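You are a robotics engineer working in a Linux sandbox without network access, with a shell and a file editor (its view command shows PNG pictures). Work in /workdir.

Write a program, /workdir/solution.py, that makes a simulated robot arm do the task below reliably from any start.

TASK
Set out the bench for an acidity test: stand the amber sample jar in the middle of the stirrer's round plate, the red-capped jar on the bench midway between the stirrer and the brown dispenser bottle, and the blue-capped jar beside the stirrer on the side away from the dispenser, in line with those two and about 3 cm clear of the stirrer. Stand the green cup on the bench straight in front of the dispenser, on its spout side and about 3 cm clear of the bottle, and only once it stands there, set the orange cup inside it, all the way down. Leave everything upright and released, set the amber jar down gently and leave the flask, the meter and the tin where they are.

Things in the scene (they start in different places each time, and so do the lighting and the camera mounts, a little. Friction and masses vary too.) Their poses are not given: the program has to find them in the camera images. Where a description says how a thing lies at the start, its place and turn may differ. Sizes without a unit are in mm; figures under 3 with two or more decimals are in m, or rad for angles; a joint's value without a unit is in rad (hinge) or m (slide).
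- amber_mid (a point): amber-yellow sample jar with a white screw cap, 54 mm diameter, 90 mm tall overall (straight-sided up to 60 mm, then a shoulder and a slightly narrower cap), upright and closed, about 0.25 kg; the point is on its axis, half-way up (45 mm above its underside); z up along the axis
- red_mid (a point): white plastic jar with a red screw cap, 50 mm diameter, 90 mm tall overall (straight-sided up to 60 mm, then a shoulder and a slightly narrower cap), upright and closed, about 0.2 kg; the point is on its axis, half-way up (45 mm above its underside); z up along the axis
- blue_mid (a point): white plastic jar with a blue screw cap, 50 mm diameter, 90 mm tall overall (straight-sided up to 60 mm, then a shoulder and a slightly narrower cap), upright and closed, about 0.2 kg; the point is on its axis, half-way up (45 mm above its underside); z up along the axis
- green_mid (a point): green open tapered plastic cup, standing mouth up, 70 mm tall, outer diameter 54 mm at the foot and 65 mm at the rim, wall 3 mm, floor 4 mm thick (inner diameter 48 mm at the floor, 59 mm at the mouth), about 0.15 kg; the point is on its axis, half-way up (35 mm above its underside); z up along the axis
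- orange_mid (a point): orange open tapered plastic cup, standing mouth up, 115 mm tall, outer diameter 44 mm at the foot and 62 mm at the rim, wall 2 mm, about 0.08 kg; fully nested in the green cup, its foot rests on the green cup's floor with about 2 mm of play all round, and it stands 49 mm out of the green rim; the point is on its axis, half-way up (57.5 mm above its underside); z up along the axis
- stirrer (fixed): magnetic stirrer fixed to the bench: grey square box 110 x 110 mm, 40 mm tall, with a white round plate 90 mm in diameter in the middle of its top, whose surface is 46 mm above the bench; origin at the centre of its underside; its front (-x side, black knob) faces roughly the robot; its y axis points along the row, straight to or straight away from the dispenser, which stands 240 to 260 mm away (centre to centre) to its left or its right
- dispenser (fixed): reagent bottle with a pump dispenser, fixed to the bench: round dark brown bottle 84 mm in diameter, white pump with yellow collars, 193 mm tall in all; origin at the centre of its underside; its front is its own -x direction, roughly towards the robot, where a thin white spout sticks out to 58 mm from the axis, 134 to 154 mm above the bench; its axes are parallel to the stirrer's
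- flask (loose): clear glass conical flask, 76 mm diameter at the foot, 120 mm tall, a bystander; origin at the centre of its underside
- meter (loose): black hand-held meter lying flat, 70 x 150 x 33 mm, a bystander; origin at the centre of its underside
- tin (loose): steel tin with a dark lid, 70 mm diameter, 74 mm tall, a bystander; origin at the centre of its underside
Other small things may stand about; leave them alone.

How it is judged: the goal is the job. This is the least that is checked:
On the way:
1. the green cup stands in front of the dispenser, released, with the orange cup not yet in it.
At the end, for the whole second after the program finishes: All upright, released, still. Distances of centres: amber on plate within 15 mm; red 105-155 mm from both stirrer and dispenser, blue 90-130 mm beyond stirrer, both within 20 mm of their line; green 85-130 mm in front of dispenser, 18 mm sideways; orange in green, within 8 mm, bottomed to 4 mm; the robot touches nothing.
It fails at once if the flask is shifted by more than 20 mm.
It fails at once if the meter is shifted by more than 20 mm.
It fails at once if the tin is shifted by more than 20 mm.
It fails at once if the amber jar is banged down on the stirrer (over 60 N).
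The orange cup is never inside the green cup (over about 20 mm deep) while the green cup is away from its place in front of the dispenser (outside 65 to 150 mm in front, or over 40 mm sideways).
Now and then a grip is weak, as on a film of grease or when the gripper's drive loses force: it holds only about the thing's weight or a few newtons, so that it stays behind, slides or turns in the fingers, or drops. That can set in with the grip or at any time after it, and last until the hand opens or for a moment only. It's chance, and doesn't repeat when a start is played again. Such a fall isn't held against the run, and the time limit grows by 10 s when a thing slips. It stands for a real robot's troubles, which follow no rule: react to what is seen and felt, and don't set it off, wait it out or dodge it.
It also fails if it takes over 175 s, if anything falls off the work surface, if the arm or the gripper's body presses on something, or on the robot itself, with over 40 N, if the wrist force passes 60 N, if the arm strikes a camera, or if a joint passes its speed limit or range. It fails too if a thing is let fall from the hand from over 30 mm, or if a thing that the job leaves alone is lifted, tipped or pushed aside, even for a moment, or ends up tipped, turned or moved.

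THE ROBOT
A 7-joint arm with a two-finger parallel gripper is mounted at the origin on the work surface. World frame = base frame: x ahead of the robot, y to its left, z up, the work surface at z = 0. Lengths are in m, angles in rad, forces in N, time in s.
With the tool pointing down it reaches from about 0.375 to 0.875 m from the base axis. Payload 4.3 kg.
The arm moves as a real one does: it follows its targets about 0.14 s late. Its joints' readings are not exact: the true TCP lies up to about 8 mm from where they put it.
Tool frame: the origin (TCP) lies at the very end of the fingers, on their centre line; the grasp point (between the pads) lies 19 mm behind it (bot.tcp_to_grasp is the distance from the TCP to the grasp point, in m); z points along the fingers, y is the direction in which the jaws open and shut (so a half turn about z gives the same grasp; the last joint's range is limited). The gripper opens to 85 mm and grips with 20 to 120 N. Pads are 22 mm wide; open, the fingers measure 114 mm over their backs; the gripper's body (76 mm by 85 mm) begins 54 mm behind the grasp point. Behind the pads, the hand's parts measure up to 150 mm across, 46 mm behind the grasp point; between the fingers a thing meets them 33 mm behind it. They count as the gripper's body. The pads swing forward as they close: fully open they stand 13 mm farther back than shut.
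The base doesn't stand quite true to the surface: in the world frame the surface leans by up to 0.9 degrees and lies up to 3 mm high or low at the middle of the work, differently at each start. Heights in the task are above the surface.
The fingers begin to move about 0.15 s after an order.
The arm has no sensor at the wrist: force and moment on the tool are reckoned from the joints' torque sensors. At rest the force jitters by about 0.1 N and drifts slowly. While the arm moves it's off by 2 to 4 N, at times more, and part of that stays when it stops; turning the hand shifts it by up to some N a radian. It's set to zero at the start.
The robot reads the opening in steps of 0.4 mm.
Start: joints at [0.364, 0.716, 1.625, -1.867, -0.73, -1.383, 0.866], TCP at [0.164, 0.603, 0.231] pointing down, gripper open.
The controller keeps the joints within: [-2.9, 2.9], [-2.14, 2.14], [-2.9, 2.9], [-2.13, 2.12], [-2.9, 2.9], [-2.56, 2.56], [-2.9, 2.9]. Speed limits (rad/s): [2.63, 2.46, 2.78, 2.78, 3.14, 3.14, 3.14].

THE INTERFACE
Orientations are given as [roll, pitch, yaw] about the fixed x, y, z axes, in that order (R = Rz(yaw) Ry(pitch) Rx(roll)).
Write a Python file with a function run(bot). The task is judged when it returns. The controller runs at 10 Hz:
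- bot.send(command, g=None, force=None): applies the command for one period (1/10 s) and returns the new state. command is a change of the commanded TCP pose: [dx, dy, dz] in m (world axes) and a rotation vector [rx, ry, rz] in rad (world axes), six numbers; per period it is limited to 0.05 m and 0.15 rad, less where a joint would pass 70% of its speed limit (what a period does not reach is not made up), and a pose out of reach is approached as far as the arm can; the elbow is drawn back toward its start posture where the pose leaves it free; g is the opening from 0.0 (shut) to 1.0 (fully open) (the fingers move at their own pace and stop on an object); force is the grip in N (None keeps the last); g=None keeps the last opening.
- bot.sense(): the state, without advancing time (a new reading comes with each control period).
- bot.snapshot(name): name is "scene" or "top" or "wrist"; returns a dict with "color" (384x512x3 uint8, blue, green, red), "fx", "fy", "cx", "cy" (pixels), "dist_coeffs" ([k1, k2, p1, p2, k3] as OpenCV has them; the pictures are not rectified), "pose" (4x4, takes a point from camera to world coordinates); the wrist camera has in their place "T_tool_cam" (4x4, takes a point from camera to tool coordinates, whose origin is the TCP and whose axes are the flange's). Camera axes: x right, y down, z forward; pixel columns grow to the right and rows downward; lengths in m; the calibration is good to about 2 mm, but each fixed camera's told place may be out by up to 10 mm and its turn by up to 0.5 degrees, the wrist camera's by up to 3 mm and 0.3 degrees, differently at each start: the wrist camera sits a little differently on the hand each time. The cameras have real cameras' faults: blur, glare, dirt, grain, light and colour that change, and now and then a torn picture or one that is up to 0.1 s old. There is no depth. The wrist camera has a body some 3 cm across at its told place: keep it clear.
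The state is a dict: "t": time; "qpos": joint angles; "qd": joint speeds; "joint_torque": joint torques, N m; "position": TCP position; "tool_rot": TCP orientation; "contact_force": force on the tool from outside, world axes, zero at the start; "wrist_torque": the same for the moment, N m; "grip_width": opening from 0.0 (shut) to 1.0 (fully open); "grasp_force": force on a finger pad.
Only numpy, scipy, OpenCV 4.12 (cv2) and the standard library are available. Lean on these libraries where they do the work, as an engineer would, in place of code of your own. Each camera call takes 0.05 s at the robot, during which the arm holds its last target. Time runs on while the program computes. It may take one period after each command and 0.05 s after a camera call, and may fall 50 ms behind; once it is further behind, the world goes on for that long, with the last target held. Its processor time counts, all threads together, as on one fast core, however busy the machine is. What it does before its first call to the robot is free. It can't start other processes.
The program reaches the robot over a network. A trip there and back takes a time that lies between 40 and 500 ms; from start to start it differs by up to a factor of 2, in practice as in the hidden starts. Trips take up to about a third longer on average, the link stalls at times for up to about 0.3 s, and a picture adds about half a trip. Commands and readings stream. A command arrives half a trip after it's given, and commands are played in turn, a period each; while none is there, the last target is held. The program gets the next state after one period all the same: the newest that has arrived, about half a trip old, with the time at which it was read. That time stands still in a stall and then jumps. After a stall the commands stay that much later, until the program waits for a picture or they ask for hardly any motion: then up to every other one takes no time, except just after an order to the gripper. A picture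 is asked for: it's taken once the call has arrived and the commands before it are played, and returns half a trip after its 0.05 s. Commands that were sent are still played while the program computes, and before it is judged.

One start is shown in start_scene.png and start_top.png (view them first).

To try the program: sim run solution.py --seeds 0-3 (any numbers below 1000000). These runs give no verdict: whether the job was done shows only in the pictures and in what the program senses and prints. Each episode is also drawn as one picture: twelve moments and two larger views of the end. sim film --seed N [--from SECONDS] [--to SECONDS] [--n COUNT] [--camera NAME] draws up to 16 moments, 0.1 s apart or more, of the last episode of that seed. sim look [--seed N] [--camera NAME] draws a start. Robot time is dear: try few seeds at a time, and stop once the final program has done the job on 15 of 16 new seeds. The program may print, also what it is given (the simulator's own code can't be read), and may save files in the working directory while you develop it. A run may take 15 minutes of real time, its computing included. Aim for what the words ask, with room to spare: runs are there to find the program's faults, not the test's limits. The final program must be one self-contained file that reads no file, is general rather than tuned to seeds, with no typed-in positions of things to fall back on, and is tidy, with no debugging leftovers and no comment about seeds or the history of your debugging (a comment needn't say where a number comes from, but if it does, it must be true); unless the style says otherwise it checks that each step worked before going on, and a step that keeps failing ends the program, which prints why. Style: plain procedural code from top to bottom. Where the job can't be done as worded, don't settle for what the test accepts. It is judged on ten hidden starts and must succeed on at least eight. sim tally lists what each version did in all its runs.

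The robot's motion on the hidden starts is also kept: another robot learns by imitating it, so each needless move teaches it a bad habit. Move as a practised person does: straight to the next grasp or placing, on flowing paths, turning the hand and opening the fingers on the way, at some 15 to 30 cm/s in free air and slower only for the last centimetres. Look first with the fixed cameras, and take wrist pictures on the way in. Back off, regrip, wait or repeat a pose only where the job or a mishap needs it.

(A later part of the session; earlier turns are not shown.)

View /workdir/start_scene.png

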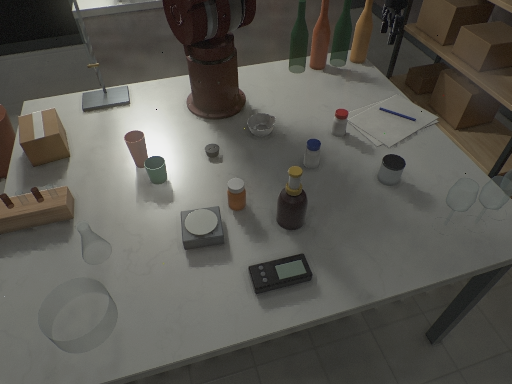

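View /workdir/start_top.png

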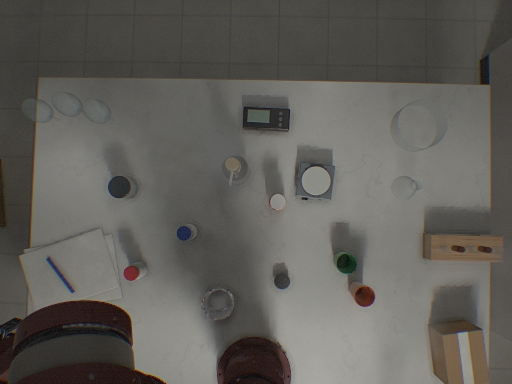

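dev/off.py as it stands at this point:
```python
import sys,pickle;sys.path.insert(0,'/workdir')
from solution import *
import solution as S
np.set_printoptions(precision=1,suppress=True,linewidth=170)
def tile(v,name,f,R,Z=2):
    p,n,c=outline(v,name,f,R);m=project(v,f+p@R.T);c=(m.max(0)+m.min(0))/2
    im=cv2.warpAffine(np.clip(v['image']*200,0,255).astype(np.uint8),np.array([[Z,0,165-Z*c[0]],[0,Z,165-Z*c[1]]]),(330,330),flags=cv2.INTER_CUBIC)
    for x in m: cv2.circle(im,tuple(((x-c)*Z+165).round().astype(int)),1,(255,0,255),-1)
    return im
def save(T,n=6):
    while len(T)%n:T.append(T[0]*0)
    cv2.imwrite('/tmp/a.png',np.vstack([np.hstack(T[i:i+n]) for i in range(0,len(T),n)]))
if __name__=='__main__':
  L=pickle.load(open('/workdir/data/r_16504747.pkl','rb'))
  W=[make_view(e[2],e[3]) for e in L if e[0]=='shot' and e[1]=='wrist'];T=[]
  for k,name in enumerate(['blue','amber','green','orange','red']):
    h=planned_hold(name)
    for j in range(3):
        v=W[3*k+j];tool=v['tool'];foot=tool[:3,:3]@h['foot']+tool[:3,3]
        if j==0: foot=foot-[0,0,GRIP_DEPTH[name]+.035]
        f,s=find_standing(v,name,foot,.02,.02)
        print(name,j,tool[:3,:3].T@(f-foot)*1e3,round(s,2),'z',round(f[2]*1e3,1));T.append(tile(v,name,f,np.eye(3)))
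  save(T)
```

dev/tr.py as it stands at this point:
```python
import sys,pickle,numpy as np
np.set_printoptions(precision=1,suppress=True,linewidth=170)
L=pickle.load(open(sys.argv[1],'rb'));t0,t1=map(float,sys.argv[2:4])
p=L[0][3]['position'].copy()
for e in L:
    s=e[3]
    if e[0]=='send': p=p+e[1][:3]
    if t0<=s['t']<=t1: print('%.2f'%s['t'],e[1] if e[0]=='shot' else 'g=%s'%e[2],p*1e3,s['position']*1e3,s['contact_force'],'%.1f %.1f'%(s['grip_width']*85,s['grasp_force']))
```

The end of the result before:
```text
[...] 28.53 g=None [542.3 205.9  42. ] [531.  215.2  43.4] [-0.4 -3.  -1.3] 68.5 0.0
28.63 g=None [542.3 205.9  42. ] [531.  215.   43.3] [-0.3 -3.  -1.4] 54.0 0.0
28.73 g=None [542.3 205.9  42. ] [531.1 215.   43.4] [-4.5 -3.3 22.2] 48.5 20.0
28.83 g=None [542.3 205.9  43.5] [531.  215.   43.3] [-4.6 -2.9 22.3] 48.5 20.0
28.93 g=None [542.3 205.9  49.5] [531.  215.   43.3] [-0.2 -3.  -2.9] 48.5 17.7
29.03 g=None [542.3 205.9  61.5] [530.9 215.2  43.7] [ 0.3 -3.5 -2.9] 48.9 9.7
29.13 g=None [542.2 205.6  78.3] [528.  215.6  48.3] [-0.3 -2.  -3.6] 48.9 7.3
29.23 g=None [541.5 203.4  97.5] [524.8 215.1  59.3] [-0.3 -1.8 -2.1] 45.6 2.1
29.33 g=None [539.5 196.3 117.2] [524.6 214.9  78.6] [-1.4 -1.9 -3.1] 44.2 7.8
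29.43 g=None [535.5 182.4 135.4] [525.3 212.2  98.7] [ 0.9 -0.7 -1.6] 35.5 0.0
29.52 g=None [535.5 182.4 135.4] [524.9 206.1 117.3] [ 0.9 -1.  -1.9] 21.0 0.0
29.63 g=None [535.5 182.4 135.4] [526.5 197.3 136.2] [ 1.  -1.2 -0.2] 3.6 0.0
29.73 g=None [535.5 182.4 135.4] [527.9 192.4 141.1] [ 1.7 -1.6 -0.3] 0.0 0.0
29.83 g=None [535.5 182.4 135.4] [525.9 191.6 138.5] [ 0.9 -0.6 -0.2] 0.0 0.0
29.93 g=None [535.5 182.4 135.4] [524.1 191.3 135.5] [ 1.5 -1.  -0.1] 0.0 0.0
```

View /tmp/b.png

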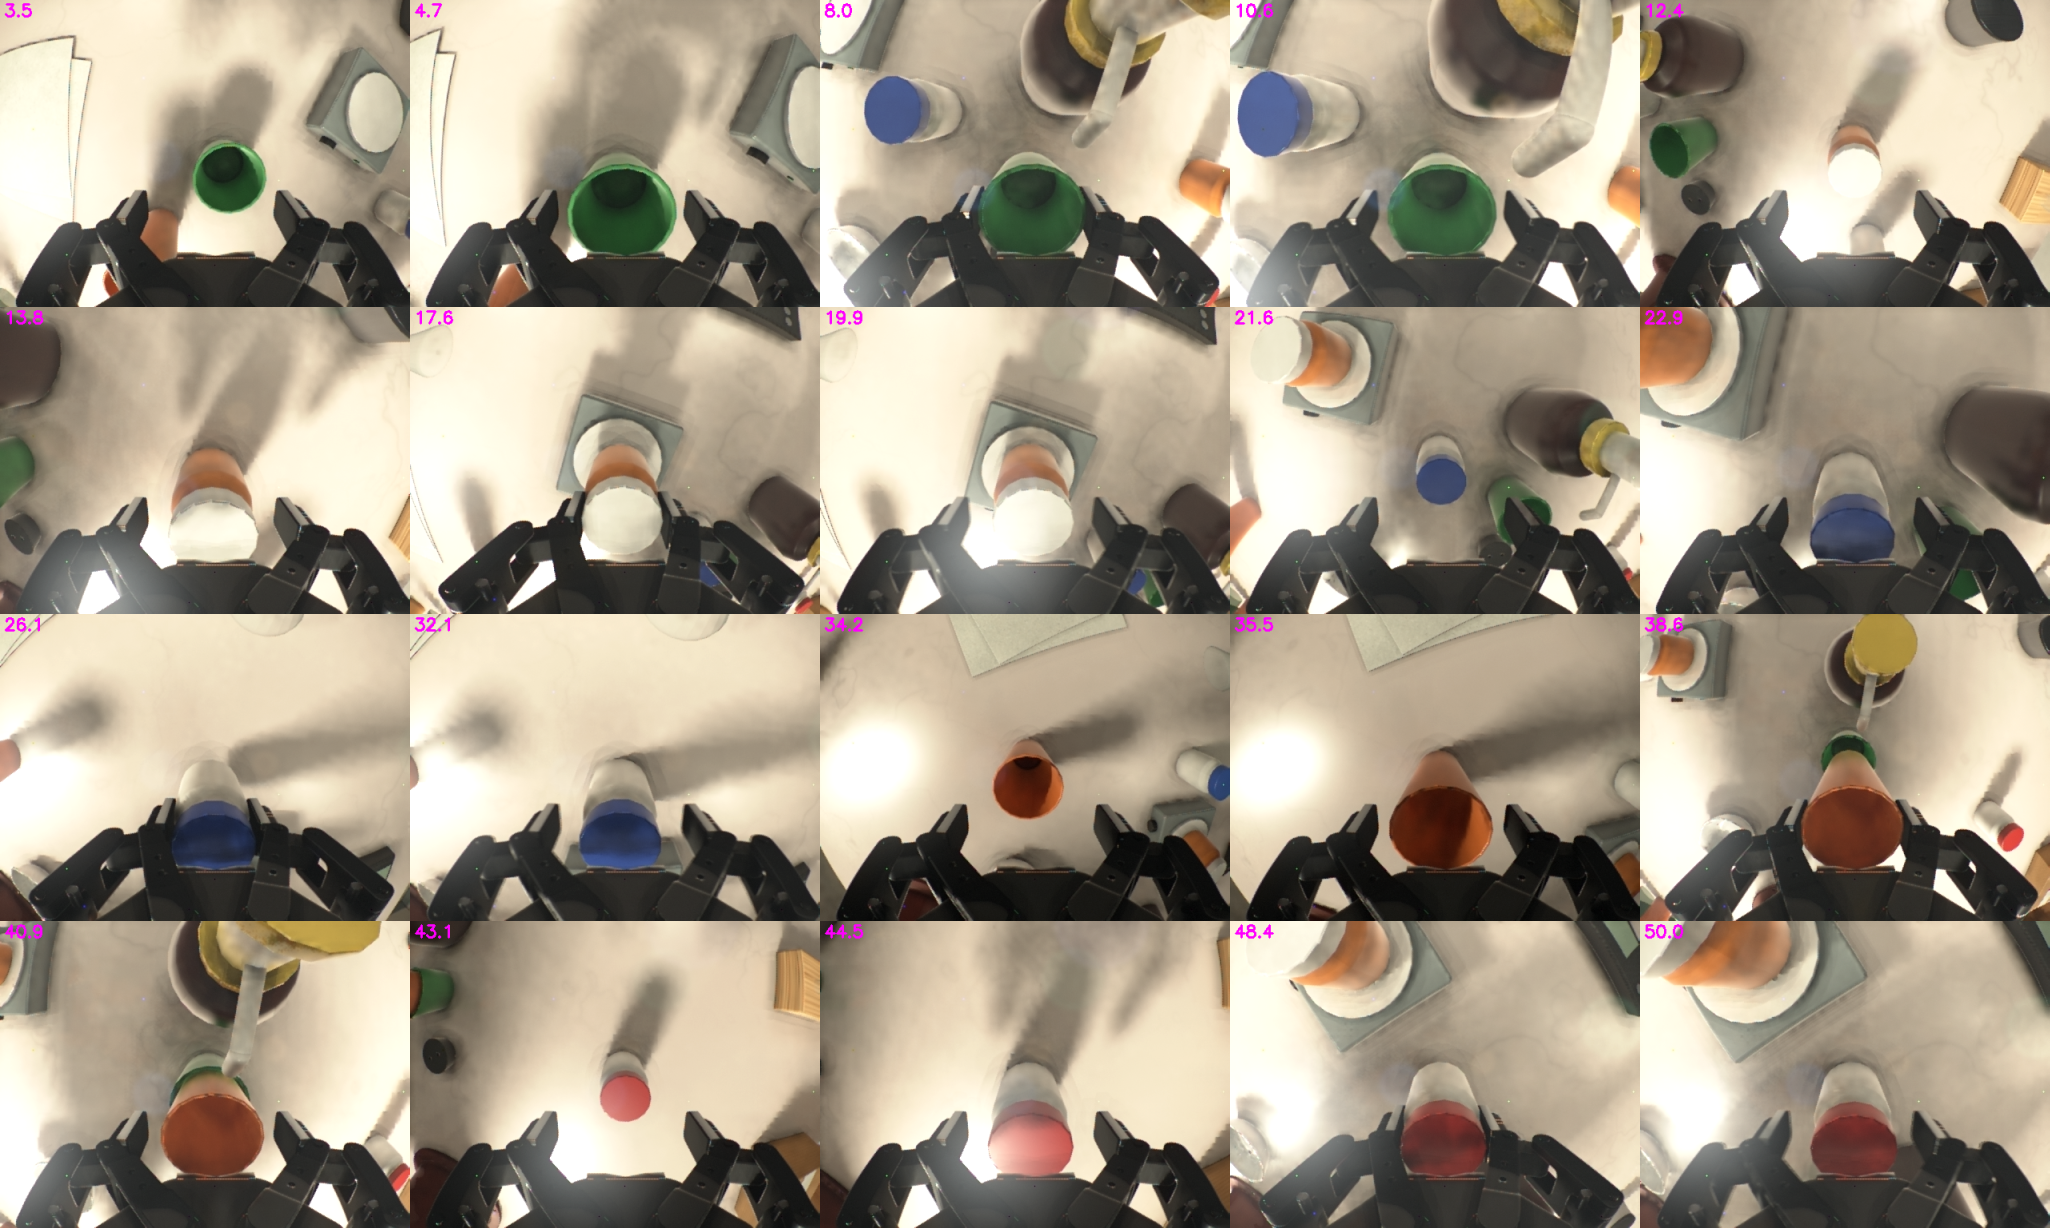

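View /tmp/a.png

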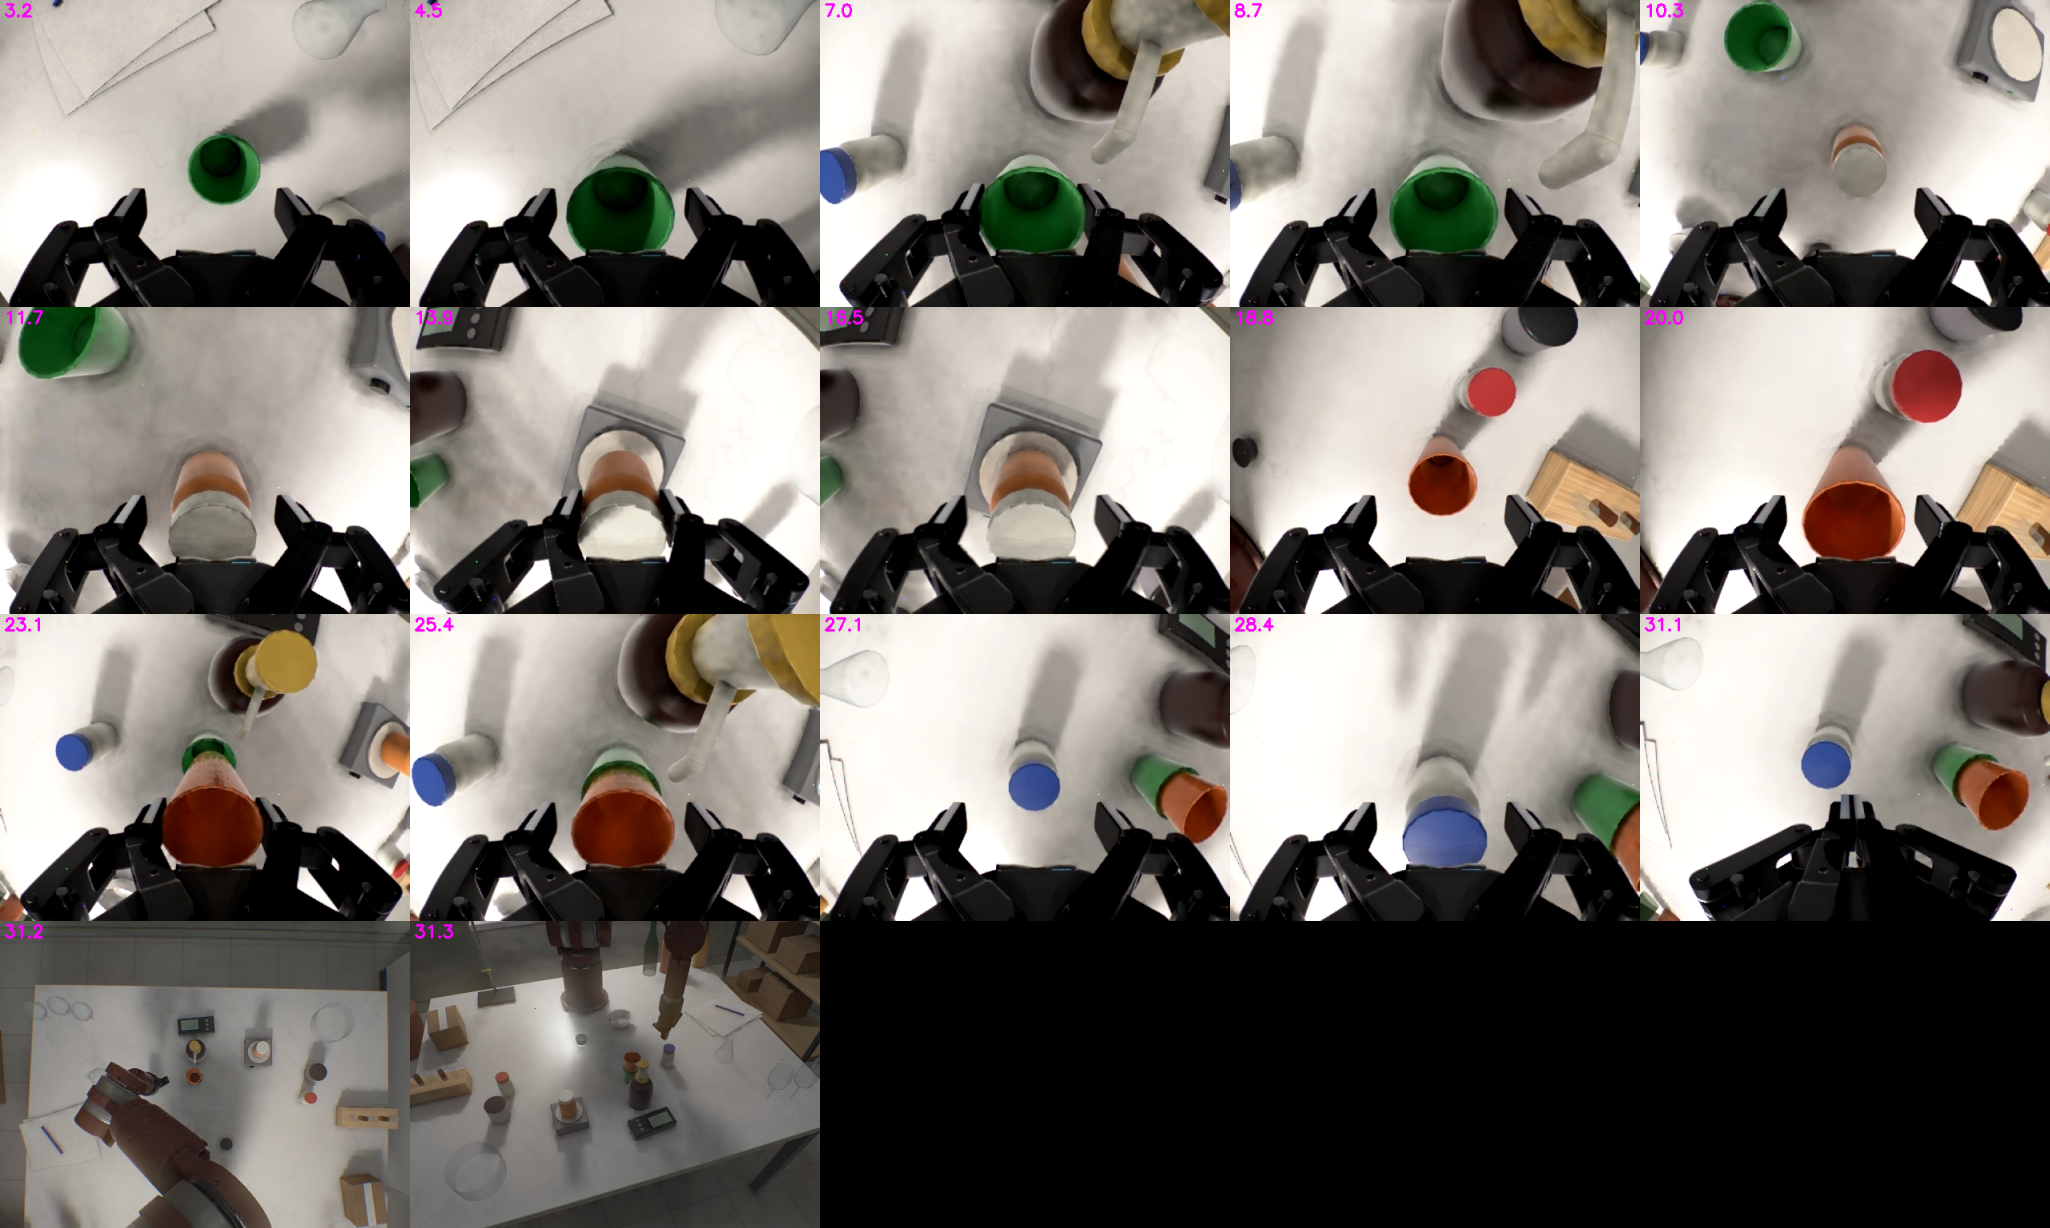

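```bash
cd /workdir; cat > dev/js.py <<'E'
import sys,pickle,numpy as np
np.set_printoptions(precision=2,suppress=True,linewidth=170)
lim=np.array([2.63,2.46,2.78,2.78,3.14,3.14,3.14])
for f in sys.argv[1:]:
    L=pickle.load(open(f,'rb'));p=L[0][3]['position'].copy();d0=1;seg=[];off0=0
    for e in L:
        s=e[3]
        if e[0]=='send':
            p=p+e[1][:3];d=np.hypot(np.hypot(*s['position'][:2]),s['position'][2]);seg.append(np.r_[np.abs(s['qd'])/lim,(d0-d)*10 if d0<1 else 0]);d0=d
        elif len(seg)>14:
            m=np.max(seg,0);off=(s['position']-p)*1e3;print(f[-8:-4],'%5.1f'%s['t'],m,'off',(off-off0).round(0));off0=off;seg=[]
E
python3 dev/js.py data/r_16826984.pkl data/r_16808766.pkl
cat > dev/ev.py <<'E'
import sys;sys.path.insert(0,'/workdir/dev')
from off import *
RUNS={'16826984':'green amber blue orange red','16801652':'green amber orange blue','16808766':'blue amber green red orange','16810827':'amber green blue orange red'}
DATA=[]
for r,o in RUNS.items():
    L=pickle.load(open(f'/workdir/data/r_{r}.pkl','rb'));W=[make_view(e[2],e[3]) for e in L if e[0]=='shot' and e[1]=='wrist']
    DATA+=[(r[-4:],n,W[4*k:4*k+4]) for k,n in enumerate(o.split())]
def nominal(v,name):
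    t=v['tool'];return t[:3,:3]@planned_hold(name)['foot']+t[:3,3]
if __name__=='__main__':
  base=dict(PARTS);T=[]
  for r,name,W in DATA:
    if name not in('red','blue','amber'):continue
    c=base[name][0];row=[]
    body=(0,.025,.06,.025,ANY)
    V=[base[name],[(.0895,c[1],.09,c[1],c[4])]+base[name],base[name]+[body]] if name!='amber' else [base[name]]
    for parts in V:
        PARTS[name]=parts
        n,s=find_standing(W[1],name,nominal(W[1],name),.012,.01)
        h,s2=find_standing(W[0],name,n,.012,.01)
        row.append(f'{n[2]*1e3:5.1f} {s:.2f} {str((h-n)*1e3):18s} {s2:.2f} |')
        if parts is V[0]: T+=[tile(W[0],name,h,np.eye(3),3.5),tile(W[1],name,n,np.eye(3))]
    print(r,name.ljust(6),*row)
  save(T)
E
python3 dev/ev.py
```

View /tmp/a.png

```text
6984   3.5 [0.39 0.37 0.78 0.21 0.26 0.35 0.23 0.16] off [-17.  15.   1.]
6984   8.0 [0.26 0.21 0.2  0.02 0.19 0.16 0.35 0.08] off [1. 0. 0.]
6984  10.6 [0.03 0.05 0.04 0.   0.05 0.04 0.05 0.03] off [-2. -2. -2.]
6984  12.4 [0.28 0.09 0.2  0.17 0.19 0.17 0.11 0.01] off [2. 1. 5.]
6984  17.6 [0.14 0.14 0.2  0.13 0.12 0.15 0.19 0.14] off [-2.  0. -4.]
6984  19.9 [0.01 0.04 0.02 0.   0.02 0.02 0.01 0.03] off [2. 0. 0.]
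6984  21.6 [0.38 0.16 0.66 0.14 0.18 0.13 0.3  0.21] off [3. 2. 4.]
6984  26.1 [0.1  0.19 0.16 0.1  0.16 0.17 0.18 0.04] off [-4. -1. -2.]
6984  32.1 [0.03 0.03 0.05 0.02 0.05 0.02 0.05 0.01] off [-1. -1. -2.]
6984  34.2 [0.58 0.21 0.57 0.16 0.28 0.1  0.15 0.18] off [1. 2. 2.]
6984  38.6 [0.17 0.13 0.11 0.07 0.04 0.12 0.05 0.14] off [-1. -1. -2.]
6984  40.9 [0.03 0.08 0.03 0.03 0.03 0.08 0.03 0.04] off [ 1. -2.  0.]
6984  43.1 [0.26 0.12 0.05 0.06 0.04 0.12 0.19 0.03] off [1. 2. 1.]
6984  48.4 [0.3  0.22 0.13 0.09 0.06 0.15 0.11 0.07] off [-2. -2. -2.]
8766   3.3 [0.22 0.17 0.32 0.13 0.07 0.19 0.25 0.12] off [-1.  1.  1.]
8766   7.3 [0.11 0.13 0.14 0.15 0.11 0.08 0.16 0.03] off [-0.  1.  1.]
8766   9.8 [0.01 0.05 0.01 0.02 0.04 0.02 0.02 0.02] off [ 1. -2. -1.]
8766  11.8 [0.23 0.39 0.58 0.26 0.33 0.34 0.27 0.22] off [3. 2. 1.]
8766  15.2 [0.11 0.21 0.16 0.26 0.12 0.17 0.09 0.03] off [-4.  1.  0.]
8766  17.4 [0.03 0.07 0.05 0.02 0.06 0.02 0.03 0.03] off [ 1. -1. -2.]
8766  20.5 [0.29 0.36 0.73 0.25 0.35 0.32 0.49 0.2 ] off [2. 3. 0.]
8766  24.6 [0.38 0.15 0.24 0.2  0.2  0.09 0.46 0.03] off [6. 3. 3.]
8766  27.8 [0.24 0.16 0.14 0.08 0.14 0.14 0.16 0.11] off [-5. -1. -4.]
8766  32.0 [0.27 0.15 0.14 0.23 0.11 0.12 0.3  0.12] off [ 4. -0.  5.]
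8766  34.1 [0.08 0.05 0.13 0.04 0.09 0.03 0.07 0.01] off [-5. -1. -5.]
8766  37.1 [0.59 0.24 0.64 0.25 0.32 0.25 0.18 0.23] off [-0. -2. -0.]
8766  41.7 [0.24 0.14 0.16 0.1  0.09 0.11 0.4  0.05] off [4. 1. 6.]
6984 amber   -3.6 0.70 [-0.4 -0.1  0.4]   0.85 |
6984 blue    -1.6 0.64 [-0.5 -0.1 -2.7]   0.95 |  -0.8 0.56 [1.6 0.3 0.7]      0.84 |  -1.0 0.71 [1.4 0.2 0.5]      0.92 |
6984 red     -4.0 0.81 [-0.3 -0.6 -0.5]   0.78 |  -4.2 0.73 [-0.1 -0.6 -0.1]   0.85 |  -4.4 0.74 [-0.7 -0.7 -1.2]   0.83 |
1652 amber   -3.0 0.57 [ 0.5 -0.2 -0.1]   0.73 |
1652 blue     0.9 0.64 [ -4.4  -2.  -10.3] 0.78 |   0.9 0.66 [ 0.4  0.6 -1.3]   0.79 |   0.6 0.62 [ 0.7  0.8 -0.4]   0.71 |
8766 blue     1.4 0.61 [ 0.5 -2.1 -3.2]   0.78 |   1.3 0.57 [ 0.7 -0.1  0.8]   0.78 |   0.6 0.56 [ 0.7 -0.3  0. ]   0.72 |
8766 amber    0.3 0.50 [-0.7  4.4 -3.1]   0.66 |
8766 red      4.6 0.64 [ -3.3   5.4 -10. ] 0.80 |   4.7 0.70 [ 0.1  2.5 -2. ]   0.77 |   3.3 0.63 [-0.6  3.4 -3.6]   0.69 |
0827 amber    2.9 0.55 [ 0.3  0.3 -1.2]   0.78 |
0827 blue     0.0 0.58 [-2.7 -1.8 -4.5]   0.75 |   0.6 0.67 [-1.2 -0.9 -1.7]   0.77 |  -0.5 0.67 [-0.9 -0.9 -0.9]   0.67 |
0827 red      2.8 0.66 [-0.  -0.8 -1.8]   0.86 |   2.8 0.60 [ 0.6 -0.3 -0. ]   0.93 |   2.3 0.67 [ 0.7 -0.3 -0.1]   0.76 |
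```

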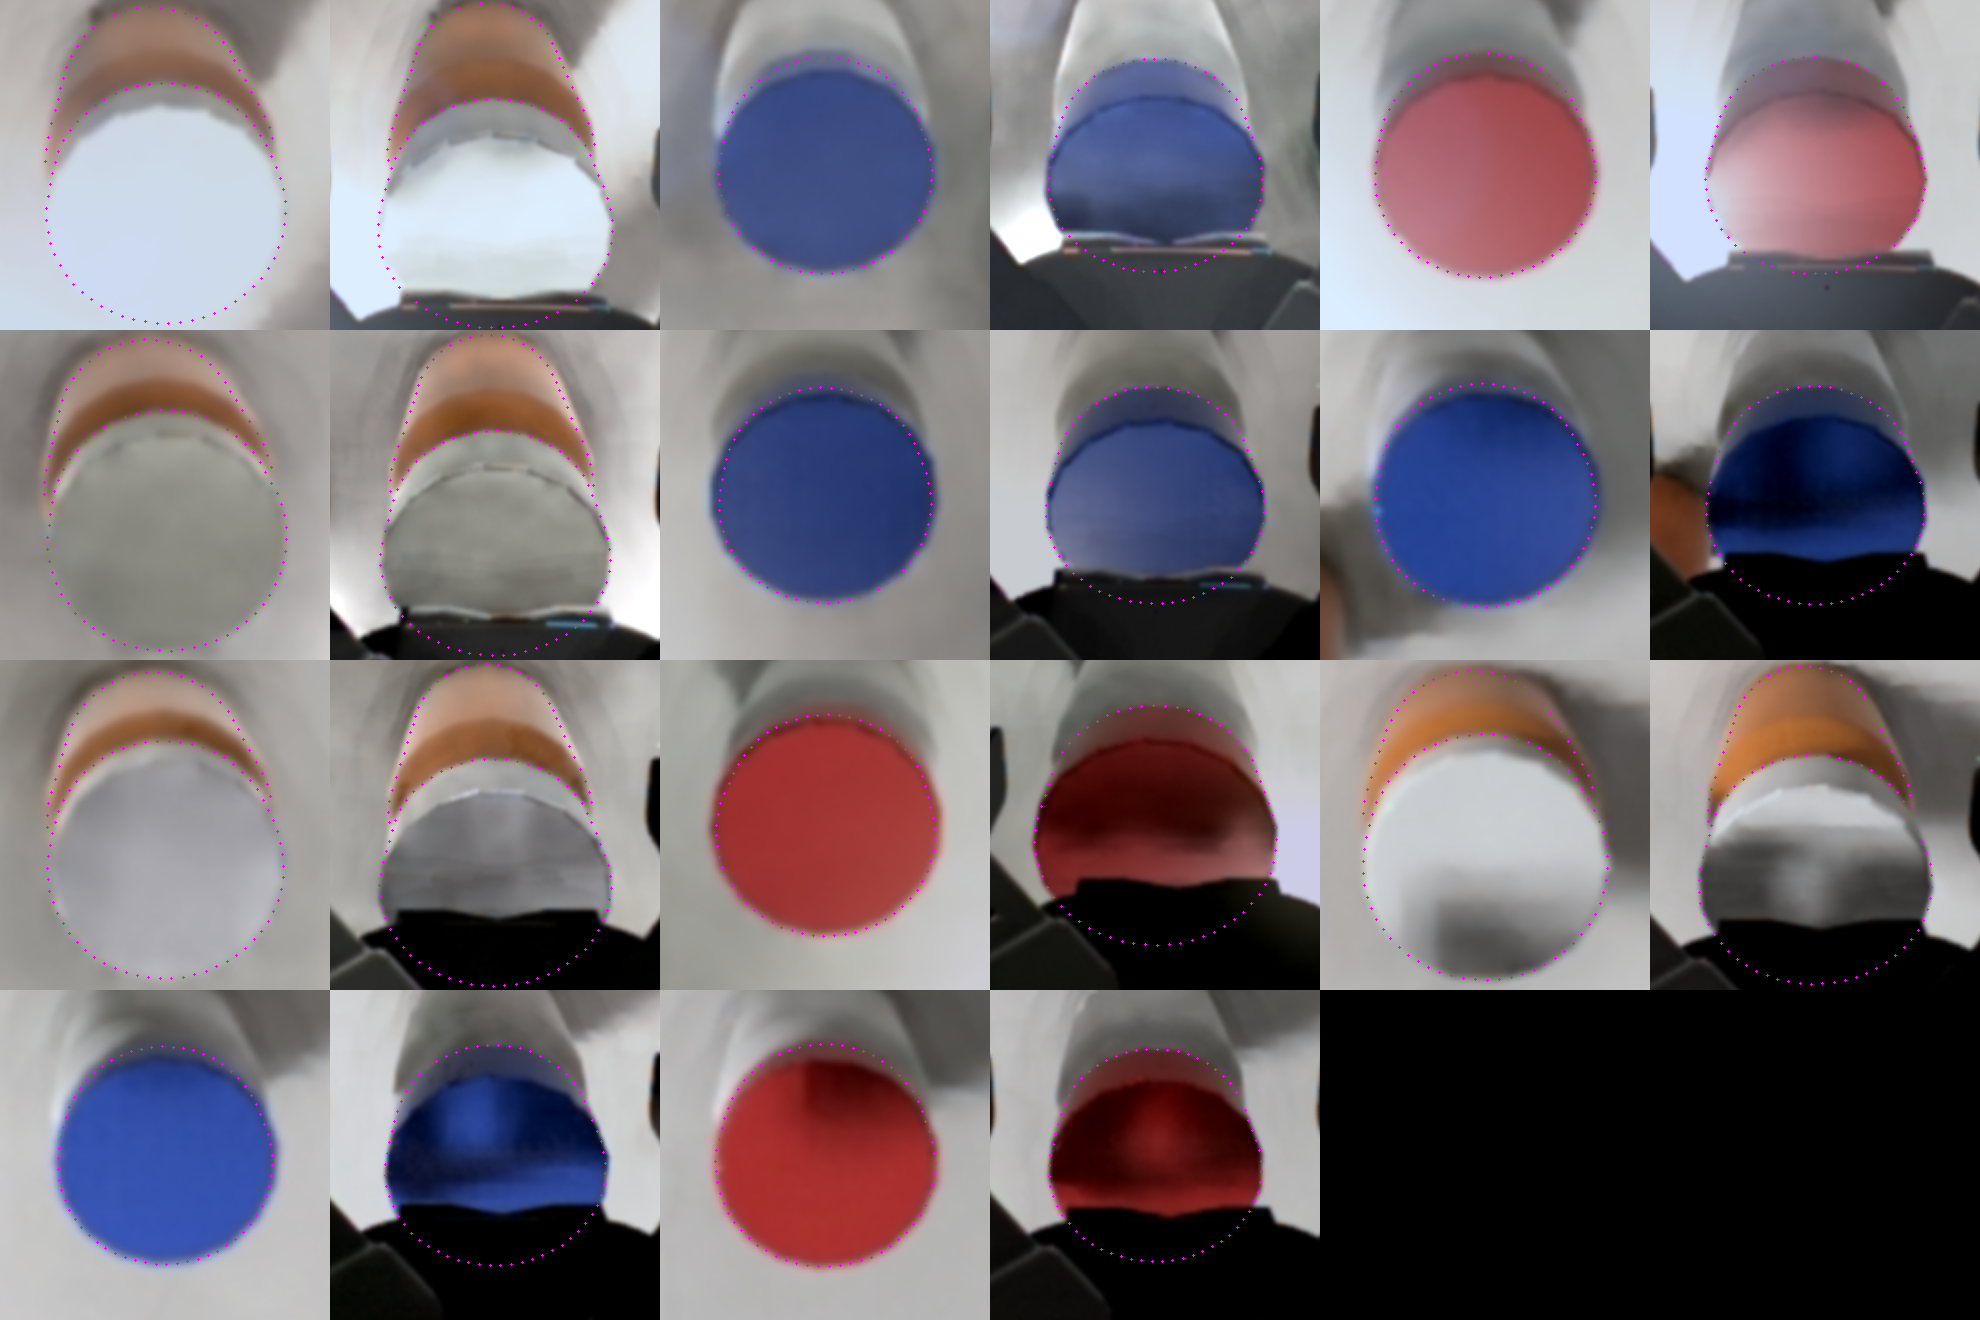

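```bash
cd /workdir; python3 dev/tr.py data/r_16808766.pkl 23.4 25.5|cut -c1-62;echo; python3 dev/tr.py data/r_16808766.pkl 26.8 29.4|cut -c1-62; echo;python3 dev/tr.py data/r_16808766.pkl 40.6 43; python3 dev/tr.py data/r_16826984.pkl 1.5 3.6|cut -c1-62; python3 -c "
import pickle,numpy as np
np.set_printoptions(precision=2,suppress=True,linewidth=170)
for e in pickle.load(open('data/r_16826984.pkl','rb')):
    if 1<e[3]['t']<12: print(round(e[3]['t'],2),e[3]['qpos'])
"|awk 'NR<24||NR%5==0'
```

```text
23.48 g=None [ 456.9 -184.    77.4] [ 419.8 -180.9   82.8] [ 0
23.57 g=None [ 476.4 -186.9   76.4] [ 438.8 -179.2   82. ] [ 1
23.68 g=None [ 496.8 -192.1   75.4] [ 457.2 -178.9   81. ] [-1
23.77 g=None [ 517.5 -198.9   74.4] [ 476.2 -181.    79.9] [ 0
23.88 g=None [ 536.8 -206.3   73.5] [ 496.9 -184.9   78.7] [ 0
23.98 g=None [ 552.  -212.5   72.8] [ 517.7 -190.6   77.4] [-0
24.07 g=None [ 561.  -216.3   72.4] [ 536.8 -199.1   77.1] [ 1
24.16 g=None [ 564.5 -217.8   72.3] [ 551.1 -204.5   77. ] [ 1
24.27 g=None [ 565.2 -218.1   72.3] [ 565.5 -208.9   76.2] [ 3
24.37 g=None [ 565.2 -218.1   72.3] [ 569.7 -210.3   74.7] [ 1
24.57 wrist [ 565.2 -218.1   72.3] [ 573.6 -210.9   75.5] [ 2.
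24.66 g=None [ 564.8 -218.4   71.6] [ 572.5 -210.4   75.7] [ 2
24.77 g=None [ 563.3 -219.6   68.9] [ 569.9 -213.3   74.7] [ 3
24.86 g=None [ 560.9 -221.7   63.3] [ 568.4 -216.5   72.5] [ 2
24.96 g=None [ 558.4 -223.8   56. ] [ 567.3 -215.7   68.6] [ 2
25.07 g=None [ 557.1 -224.9   49.2] [ 565.5 -216.2   63.6] [ 2
25.16 g=None [ 556.7 -225.2   44.5] [ 563.1 -218.8   57.9] [ 3
25.27 g=None [ 556.7 -225.2   42.2] [ 561.  -221.1   51.4] [ 2
25.37 g=None [ 556.7 -225.2   41.2] [ 560.2 -221.7   46.5] [ 2
25.45 g=None [ 556.7 -225.2   40.7] [ 559.7 -221.6   43. ] [1.

26.81 g=None [ 514.8 -254.5  121.3] [ 552.8 -226.7   91.2] [ 2
26.92 g=None [ 493.9 -269.1  129.1] [ 541.1 -236.7  109.6] [ 3
27.01 g=None [ 472.6 -284.   133. ] [ 525.4 -247.8  121.4] [ 2
27.11 g=None [ 453.1 -297.6  132.8] [ 504.8 -262.8  130.3] [3.
27.22 g=None [ 438.9 -307.6  129.8] [ 481.5 -279.9  135.5] [3.
27.32 g=None [ 431.5 -312.8  126.5] [ 461.5 -294.4  136. ] [3.
27.42 g=None [ 429.2 -314.3  124.5] [ 446.1 -305.8  134.3] [3.
27.51 g=None [ 429.  -314.5  124.1] [ 437.5 -311.5  131.6] [3.
27.62 g=None [ 429.  -314.5  124.1] [ 433.  -311.9  127. ] [3.
27.77 wrist [ 429.  -314.5  124.1] [ 432.6 -308.1  123. ] [3.2
27.87 g=None [ 429.1 -314.2  122.9] [ 433.  -307.6  122.8] [3.
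27.98 g=None [ 429.4 -313.2  118. ] [ 432.5 -308.7  122.9] [3.
28.08 g=None [ 429.9 -311.5  108.2] [ 431.  -309.4  122.1] [2.
28.17 g=None [ 430.5 -309.7   94.6] [ 431.1 -309.5  119.1] [2.
28.27 g=None [ 430.8 -308.8   79.7] [ 433.2 -308.8  110.5] [3.
28.32 g=None [ 430.9 -308.5   65.4] [ 433.7 -307.6  104.2] [3.
28.48 g=None [ 430.9 -308.5   53.1] [ 432.3 -304.5   78.4] [3.
28.58 g=None [ 430.9 -308.5   44.5] [ 431.7 -303.5   63.3] [2.
28.68 g=None [ 430.9 -308.5   39.9] [ 431.9 -303.1   51. ] [2.
28.78 g=None [ 430.9 -308.5   38.2] [ 432.2 -303.4   42.7] [2.
28.88 g=None [ 430.9 -308.5   37.8] [ 432.6 -303.7   38.5] [2.
28.97 g=0 [ 430.9 -308.5   37.8] [ 433.3 -304.1   37.6] [2.  4
29.14 wrist [ 430.9 -308.5   37.8] [ 434.  -304.4   37.6] [2.3
29.23 g=None [ 430.9 -308.5   37.8] [ 433.9 -304.5   37.6] [2.
29.35 g=None [ 430.9 -308.5   37.8] [ 433.8 -304.7   37.6] [2.

40.60 g=None [ 514.8 -106.9  192.6] [493.3 -26.5 191.5] [2.8 5.  0. ] 59.8 21.9
40.71 g=None [ 522.7 -132.7  192.9] [502.  -54.5 193. ] [ 2.6  5.3 -0.7] 59.8 21.9
40.81 g=None [ 530.6 -158.1  192.6] [510.  -80.3 194.2] [ 2.6  4.9 -1. ] 59.8 21.9
40.91 g=None [ 537.7 -181.1  191.3] [ 517.9 -106.   194.9] [ 2.9  4.9 -1.5] 59.8 21.9
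41.01 g=None [ 543.2 -199.   189.4] [ 525.9 -131.4  195.2] [ 2.2  5.6 -0.3] 59.8 21.9
41.10 g=None [ 546.6 -210.1  187.1] [ 533.1 -154.2  194.8] [ 0.5  4.7 -1.6] 59.8 21.9
41.21 g=None [ 548.2 -215.1  185.2] [ 540.8 -178.4  193.3] [ 1.2  4.2 -1.4] 59.8 21.9
41.31 g=None [ 548.6 -216.6  184.3] [ 546.1 -195.5  191.1] [ 2.   4.2 -1.9] 59.8 21.9
41.41 g=None [ 548.7 -216.8  184. ] [ 549.1 -205.8  188.5] [ 1.4  3.6 -1.8] 59.8 21.9
41.50 g=None [ 548.7 -216.8  184. ] [ 552.2 -210.9  187.9] [ 2.   3.8 -2.2] 59.8 21.9
41.74 wrist [ 548.7 -216.8  184. ] [ 555.2 -213.   188.6] [ 2.3  3.3 -1.4] 59.8 21.9
41.82 g=None [ 548.5 -217.   183.2] [ 554.4 -212.6  187.9] [ 3.1  3.4 -1.6] 59.8 21.9
41.94 g=None [ 547.8 -217.6  180.1] [ 552.3 -213.4  185.7] [ 2.3  3.2 -0.9] 59.8 21.9
42.04 g=None [ 546.6 -218.6  173.6] [ 551.5 -214.3  183.6] [ 2.   3.  -0.3] 59.8 21.9
42.15 g=None [ 545.4 -219.7  164.7] [ 550.  -212.9  179.7] [1.5 3.6 0.3] 59.8 21.9
42.25 g=None [ 544.7 -220.2  154.8] [ 548.7 -213.1  173.3] [2.1 4.3 1.2] 59.8 21.9
42.35 g=None [ 544.5 -220.4  144.9] [ 547.5 -215.5  164. ] [2.1 3.6 1.4] 59.8 21.9
42.45 g=None [ 544.5 -220.4  134.9] [ 545.8 -217.3  153.6] [ 4.7  1.8 13.2] 59.8 22.4
42.55 g=1 [ 544.5 -220.4  150.1] [ 545.8 -217.1  143.4] [2.6 3.9 0.4] 59.8 22.0
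42.63 g=None [ 544.5 -220.4  150.1] [ 545.6 -216.   136.6] [ 2.4  2.7 -1.1] 59.8 22.0
42.74 g=None [ 544.5 -220.4  150.1] [ 545.3 -214.5  139.5] [2.6 3.2 0.3] 67.7 0.0
42.83 g=None [ 544.5 -220.4  150.1] [ 545.5 -213.9  145.8] [2.6 3.7 0.5] 80.1 0.0
1.60 g=None [210.3 541.1 206.2] [178.6 583.8 222.9] [-0.6  0.1
1.70 g=None [225.7 520.5 197.9] [192.5 565.4 215.8] [-1.9 -0.5
1.79 g=None [241.1 499.9 189.6] [206.7 547.1 208.8] [-1.5 -0.6
1.89 g=None [256.5 479.3 181.4] [219.6 527.6 200.1] [ 0.8 -1.1
2.00 g=None [271.9 458.7 173.1] [227.9 510.8 188.5] [-1.3  1.8
2.08 g=None [287.3 438.1 164.9] [243.6 494.8 183.1] [-0.3 -1. 
2.20 g=None [302.6 417.5 156.6] [263.  472.1 178.5] [-1.1 -1.5
2.30 g=None [318.  396.9 148.4] [274.2 455.4 171.6] [-2.1  0. 
2.40 g=None [333.4 376.3 140.1] [287.2 435.7 162.2] [-0.1 -0.8
2.50 g=None [348.8 355.7 131.9] [302.2 415.  153.9] [-0.7 -1. 
2.60 g=None [364.  335.4 123.7] [317.3 394.7 145.9] [-0.9 -0.8
2.69 g=None [378.  316.7 116.2] [331.  376.  138.1] [-0.8 -1.6
2.80 g=None [388.9 302.  110.4] [347.  353.9 128.8] [-0.  -0.9
2.90 g=None [395.4 293.4 106.9] [360.9 334.5 120.9] [-1.  -0.6
2.99 g=None [397.9 290.  105.5] [371.2 319.7 114.8] [-0.1 -1.7
3.09 g=None [398.4 289.4 105.3] [378.4 309.4 110.2] [-0.6 -2.6
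3.20 g=None [398.4 289.4 105.3] [381.1 305.5 107.5] [-0.5 -2.1
3.30 g=None [398.4 289.4 105.3] [381.4 305.1 106.7] [-0.5 -1.9
3.48 wrist [398.4 289.4 105.3] [381.6 304.7 106.6] [-0.3 -2.  
3.58 g=None [398.9 288.8 104.3] [381.6 304.2 106.3] [-0.1 -2.2
1.19 [ 0.36  0.72  1.62 -1.87 -0.73 -1.38  0.87]
1.3 [ 0.36  0.72  1.62 -1.87 -0.73 -1.38  0.87]
1.4 [ 0.36  0.71  1.62 -1.87 -0.73 -1.38  0.87]
1.48 [ 0.34  0.71  1.63 -1.89 -0.73 -1.36  0.89]
1.6 [ 0.3   0.69  1.64 -1.94 -0.72 -1.32  0.92]
1.7 [ 0.25  0.66  1.64 -1.99 -0.71 -1.27  0.95]
1.79 [ 0.19  0.64  1.65 -2.04 -0.7  -1.23  0.99]
1.89 [ 0.14  0.6   1.64 -2.1  -0.69 -1.16  1.  ]
2.0 [ 0.16  0.52  1.51 -2.12 -0.61 -1.04  0.94]
2.08 [ 0.22  0.44  1.34 -2.12 -0.55 -0.96  0.88]
2.2 [ 0.34  0.37  1.1  -2.12 -0.48 -0.87  0.79]
2.3 [ 0.44  0.35  0.91 -2.12 -0.43 -0.8   0.74]
2.4 [ 0.52  0.34  0.74 -2.12 -0.39 -0.74  0.69]
2.5 [ 0.6   0.35  0.58 -2.12 -0.35 -0.69  0.66]
2.6 [ 0.65  0.36  0.46 -2.12 -0.32 -0.65  0.63]
2.69 [ 0.69  0.38  0.35 -2.12 -0.29 -0.61  0.61]
2.8 [ 0.72  0.4   0.25 -2.12 -0.26 -0.56  0.59]
2.9 [ 0.74  0.42  0.18 -2.12 -0.23 -0.53  0.57]
2.99 [ 0.74  0.44  0.13 -2.12 -0.21 -0.5   0.56]
3.09 [ 0.74  0.45  0.1  -2.12 -0.2  -0.48  0.55]
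3.2 [ 0.74  0.45  0.09 -2.12 -0.19 -0.47  0.55]
3.3 [ 0.74  0.46  0.09 -2.12 -0.19 -0.47  0.55]
3.48 [ 0.74  0.46  0.08 -2.12 -0.19 -0.47  0.55]
3.68 [ 0.74  0.46  0.08 -2.12 -0.19 -0.47  0.55]
4.18 [ 0.75  0.55  0.02 -2.12 -0.15 -0.38  0.48]
4.73 [ 0.78  0.61 -0.01 -2.12 -0.13 -0.31  0.46]
5.27 [ 0.78  0.61 -0.01 -2.12 -0.13 -0.31  0.46]
5.78 [ 0.75  0.48  0.01 -2.11 -0.11 -0.45  0.43]
6.27 [ 0.7   0.3  -0.13 -2.11  0.02 -0.61  0.17]
6.77 [ 0.6   0.32 -0.39 -2.11  0.22 -0.63 -0.25]
7.27 [ 0.29  0.49 -0.45 -2.11  0.5  -0.52 -0.77]
7.78 [ 0.17  0.6  -0.41 -2.11  0.66 -0.44 -0.98]
8.44 [ 0.16  0.61 -0.4  -2.12  0.67 -0.42 -1.  ]
8.94 [ 0.13  0.65 -0.37 -2.12  0.73 -0.39 -1.06]
9.43 [ 0.13  0.66 -0.36 -2.12  0.75 -0.38 -1.08]
9.94 [ 0.12  0.67 -0.36 -2.12  0.77 -0.37 -1.1 ]
10.57 [ 0.12  0.67 -0.36 -2.12  0.77 -0.37 -1.1 ]
11.06 [ 0.16  0.65 -0.41 -2.11  0.74 -0.42 -1.06]
11.57 [ 0.13  0.61 -0.55 -1.95  0.55 -0.67 -1.01]
```

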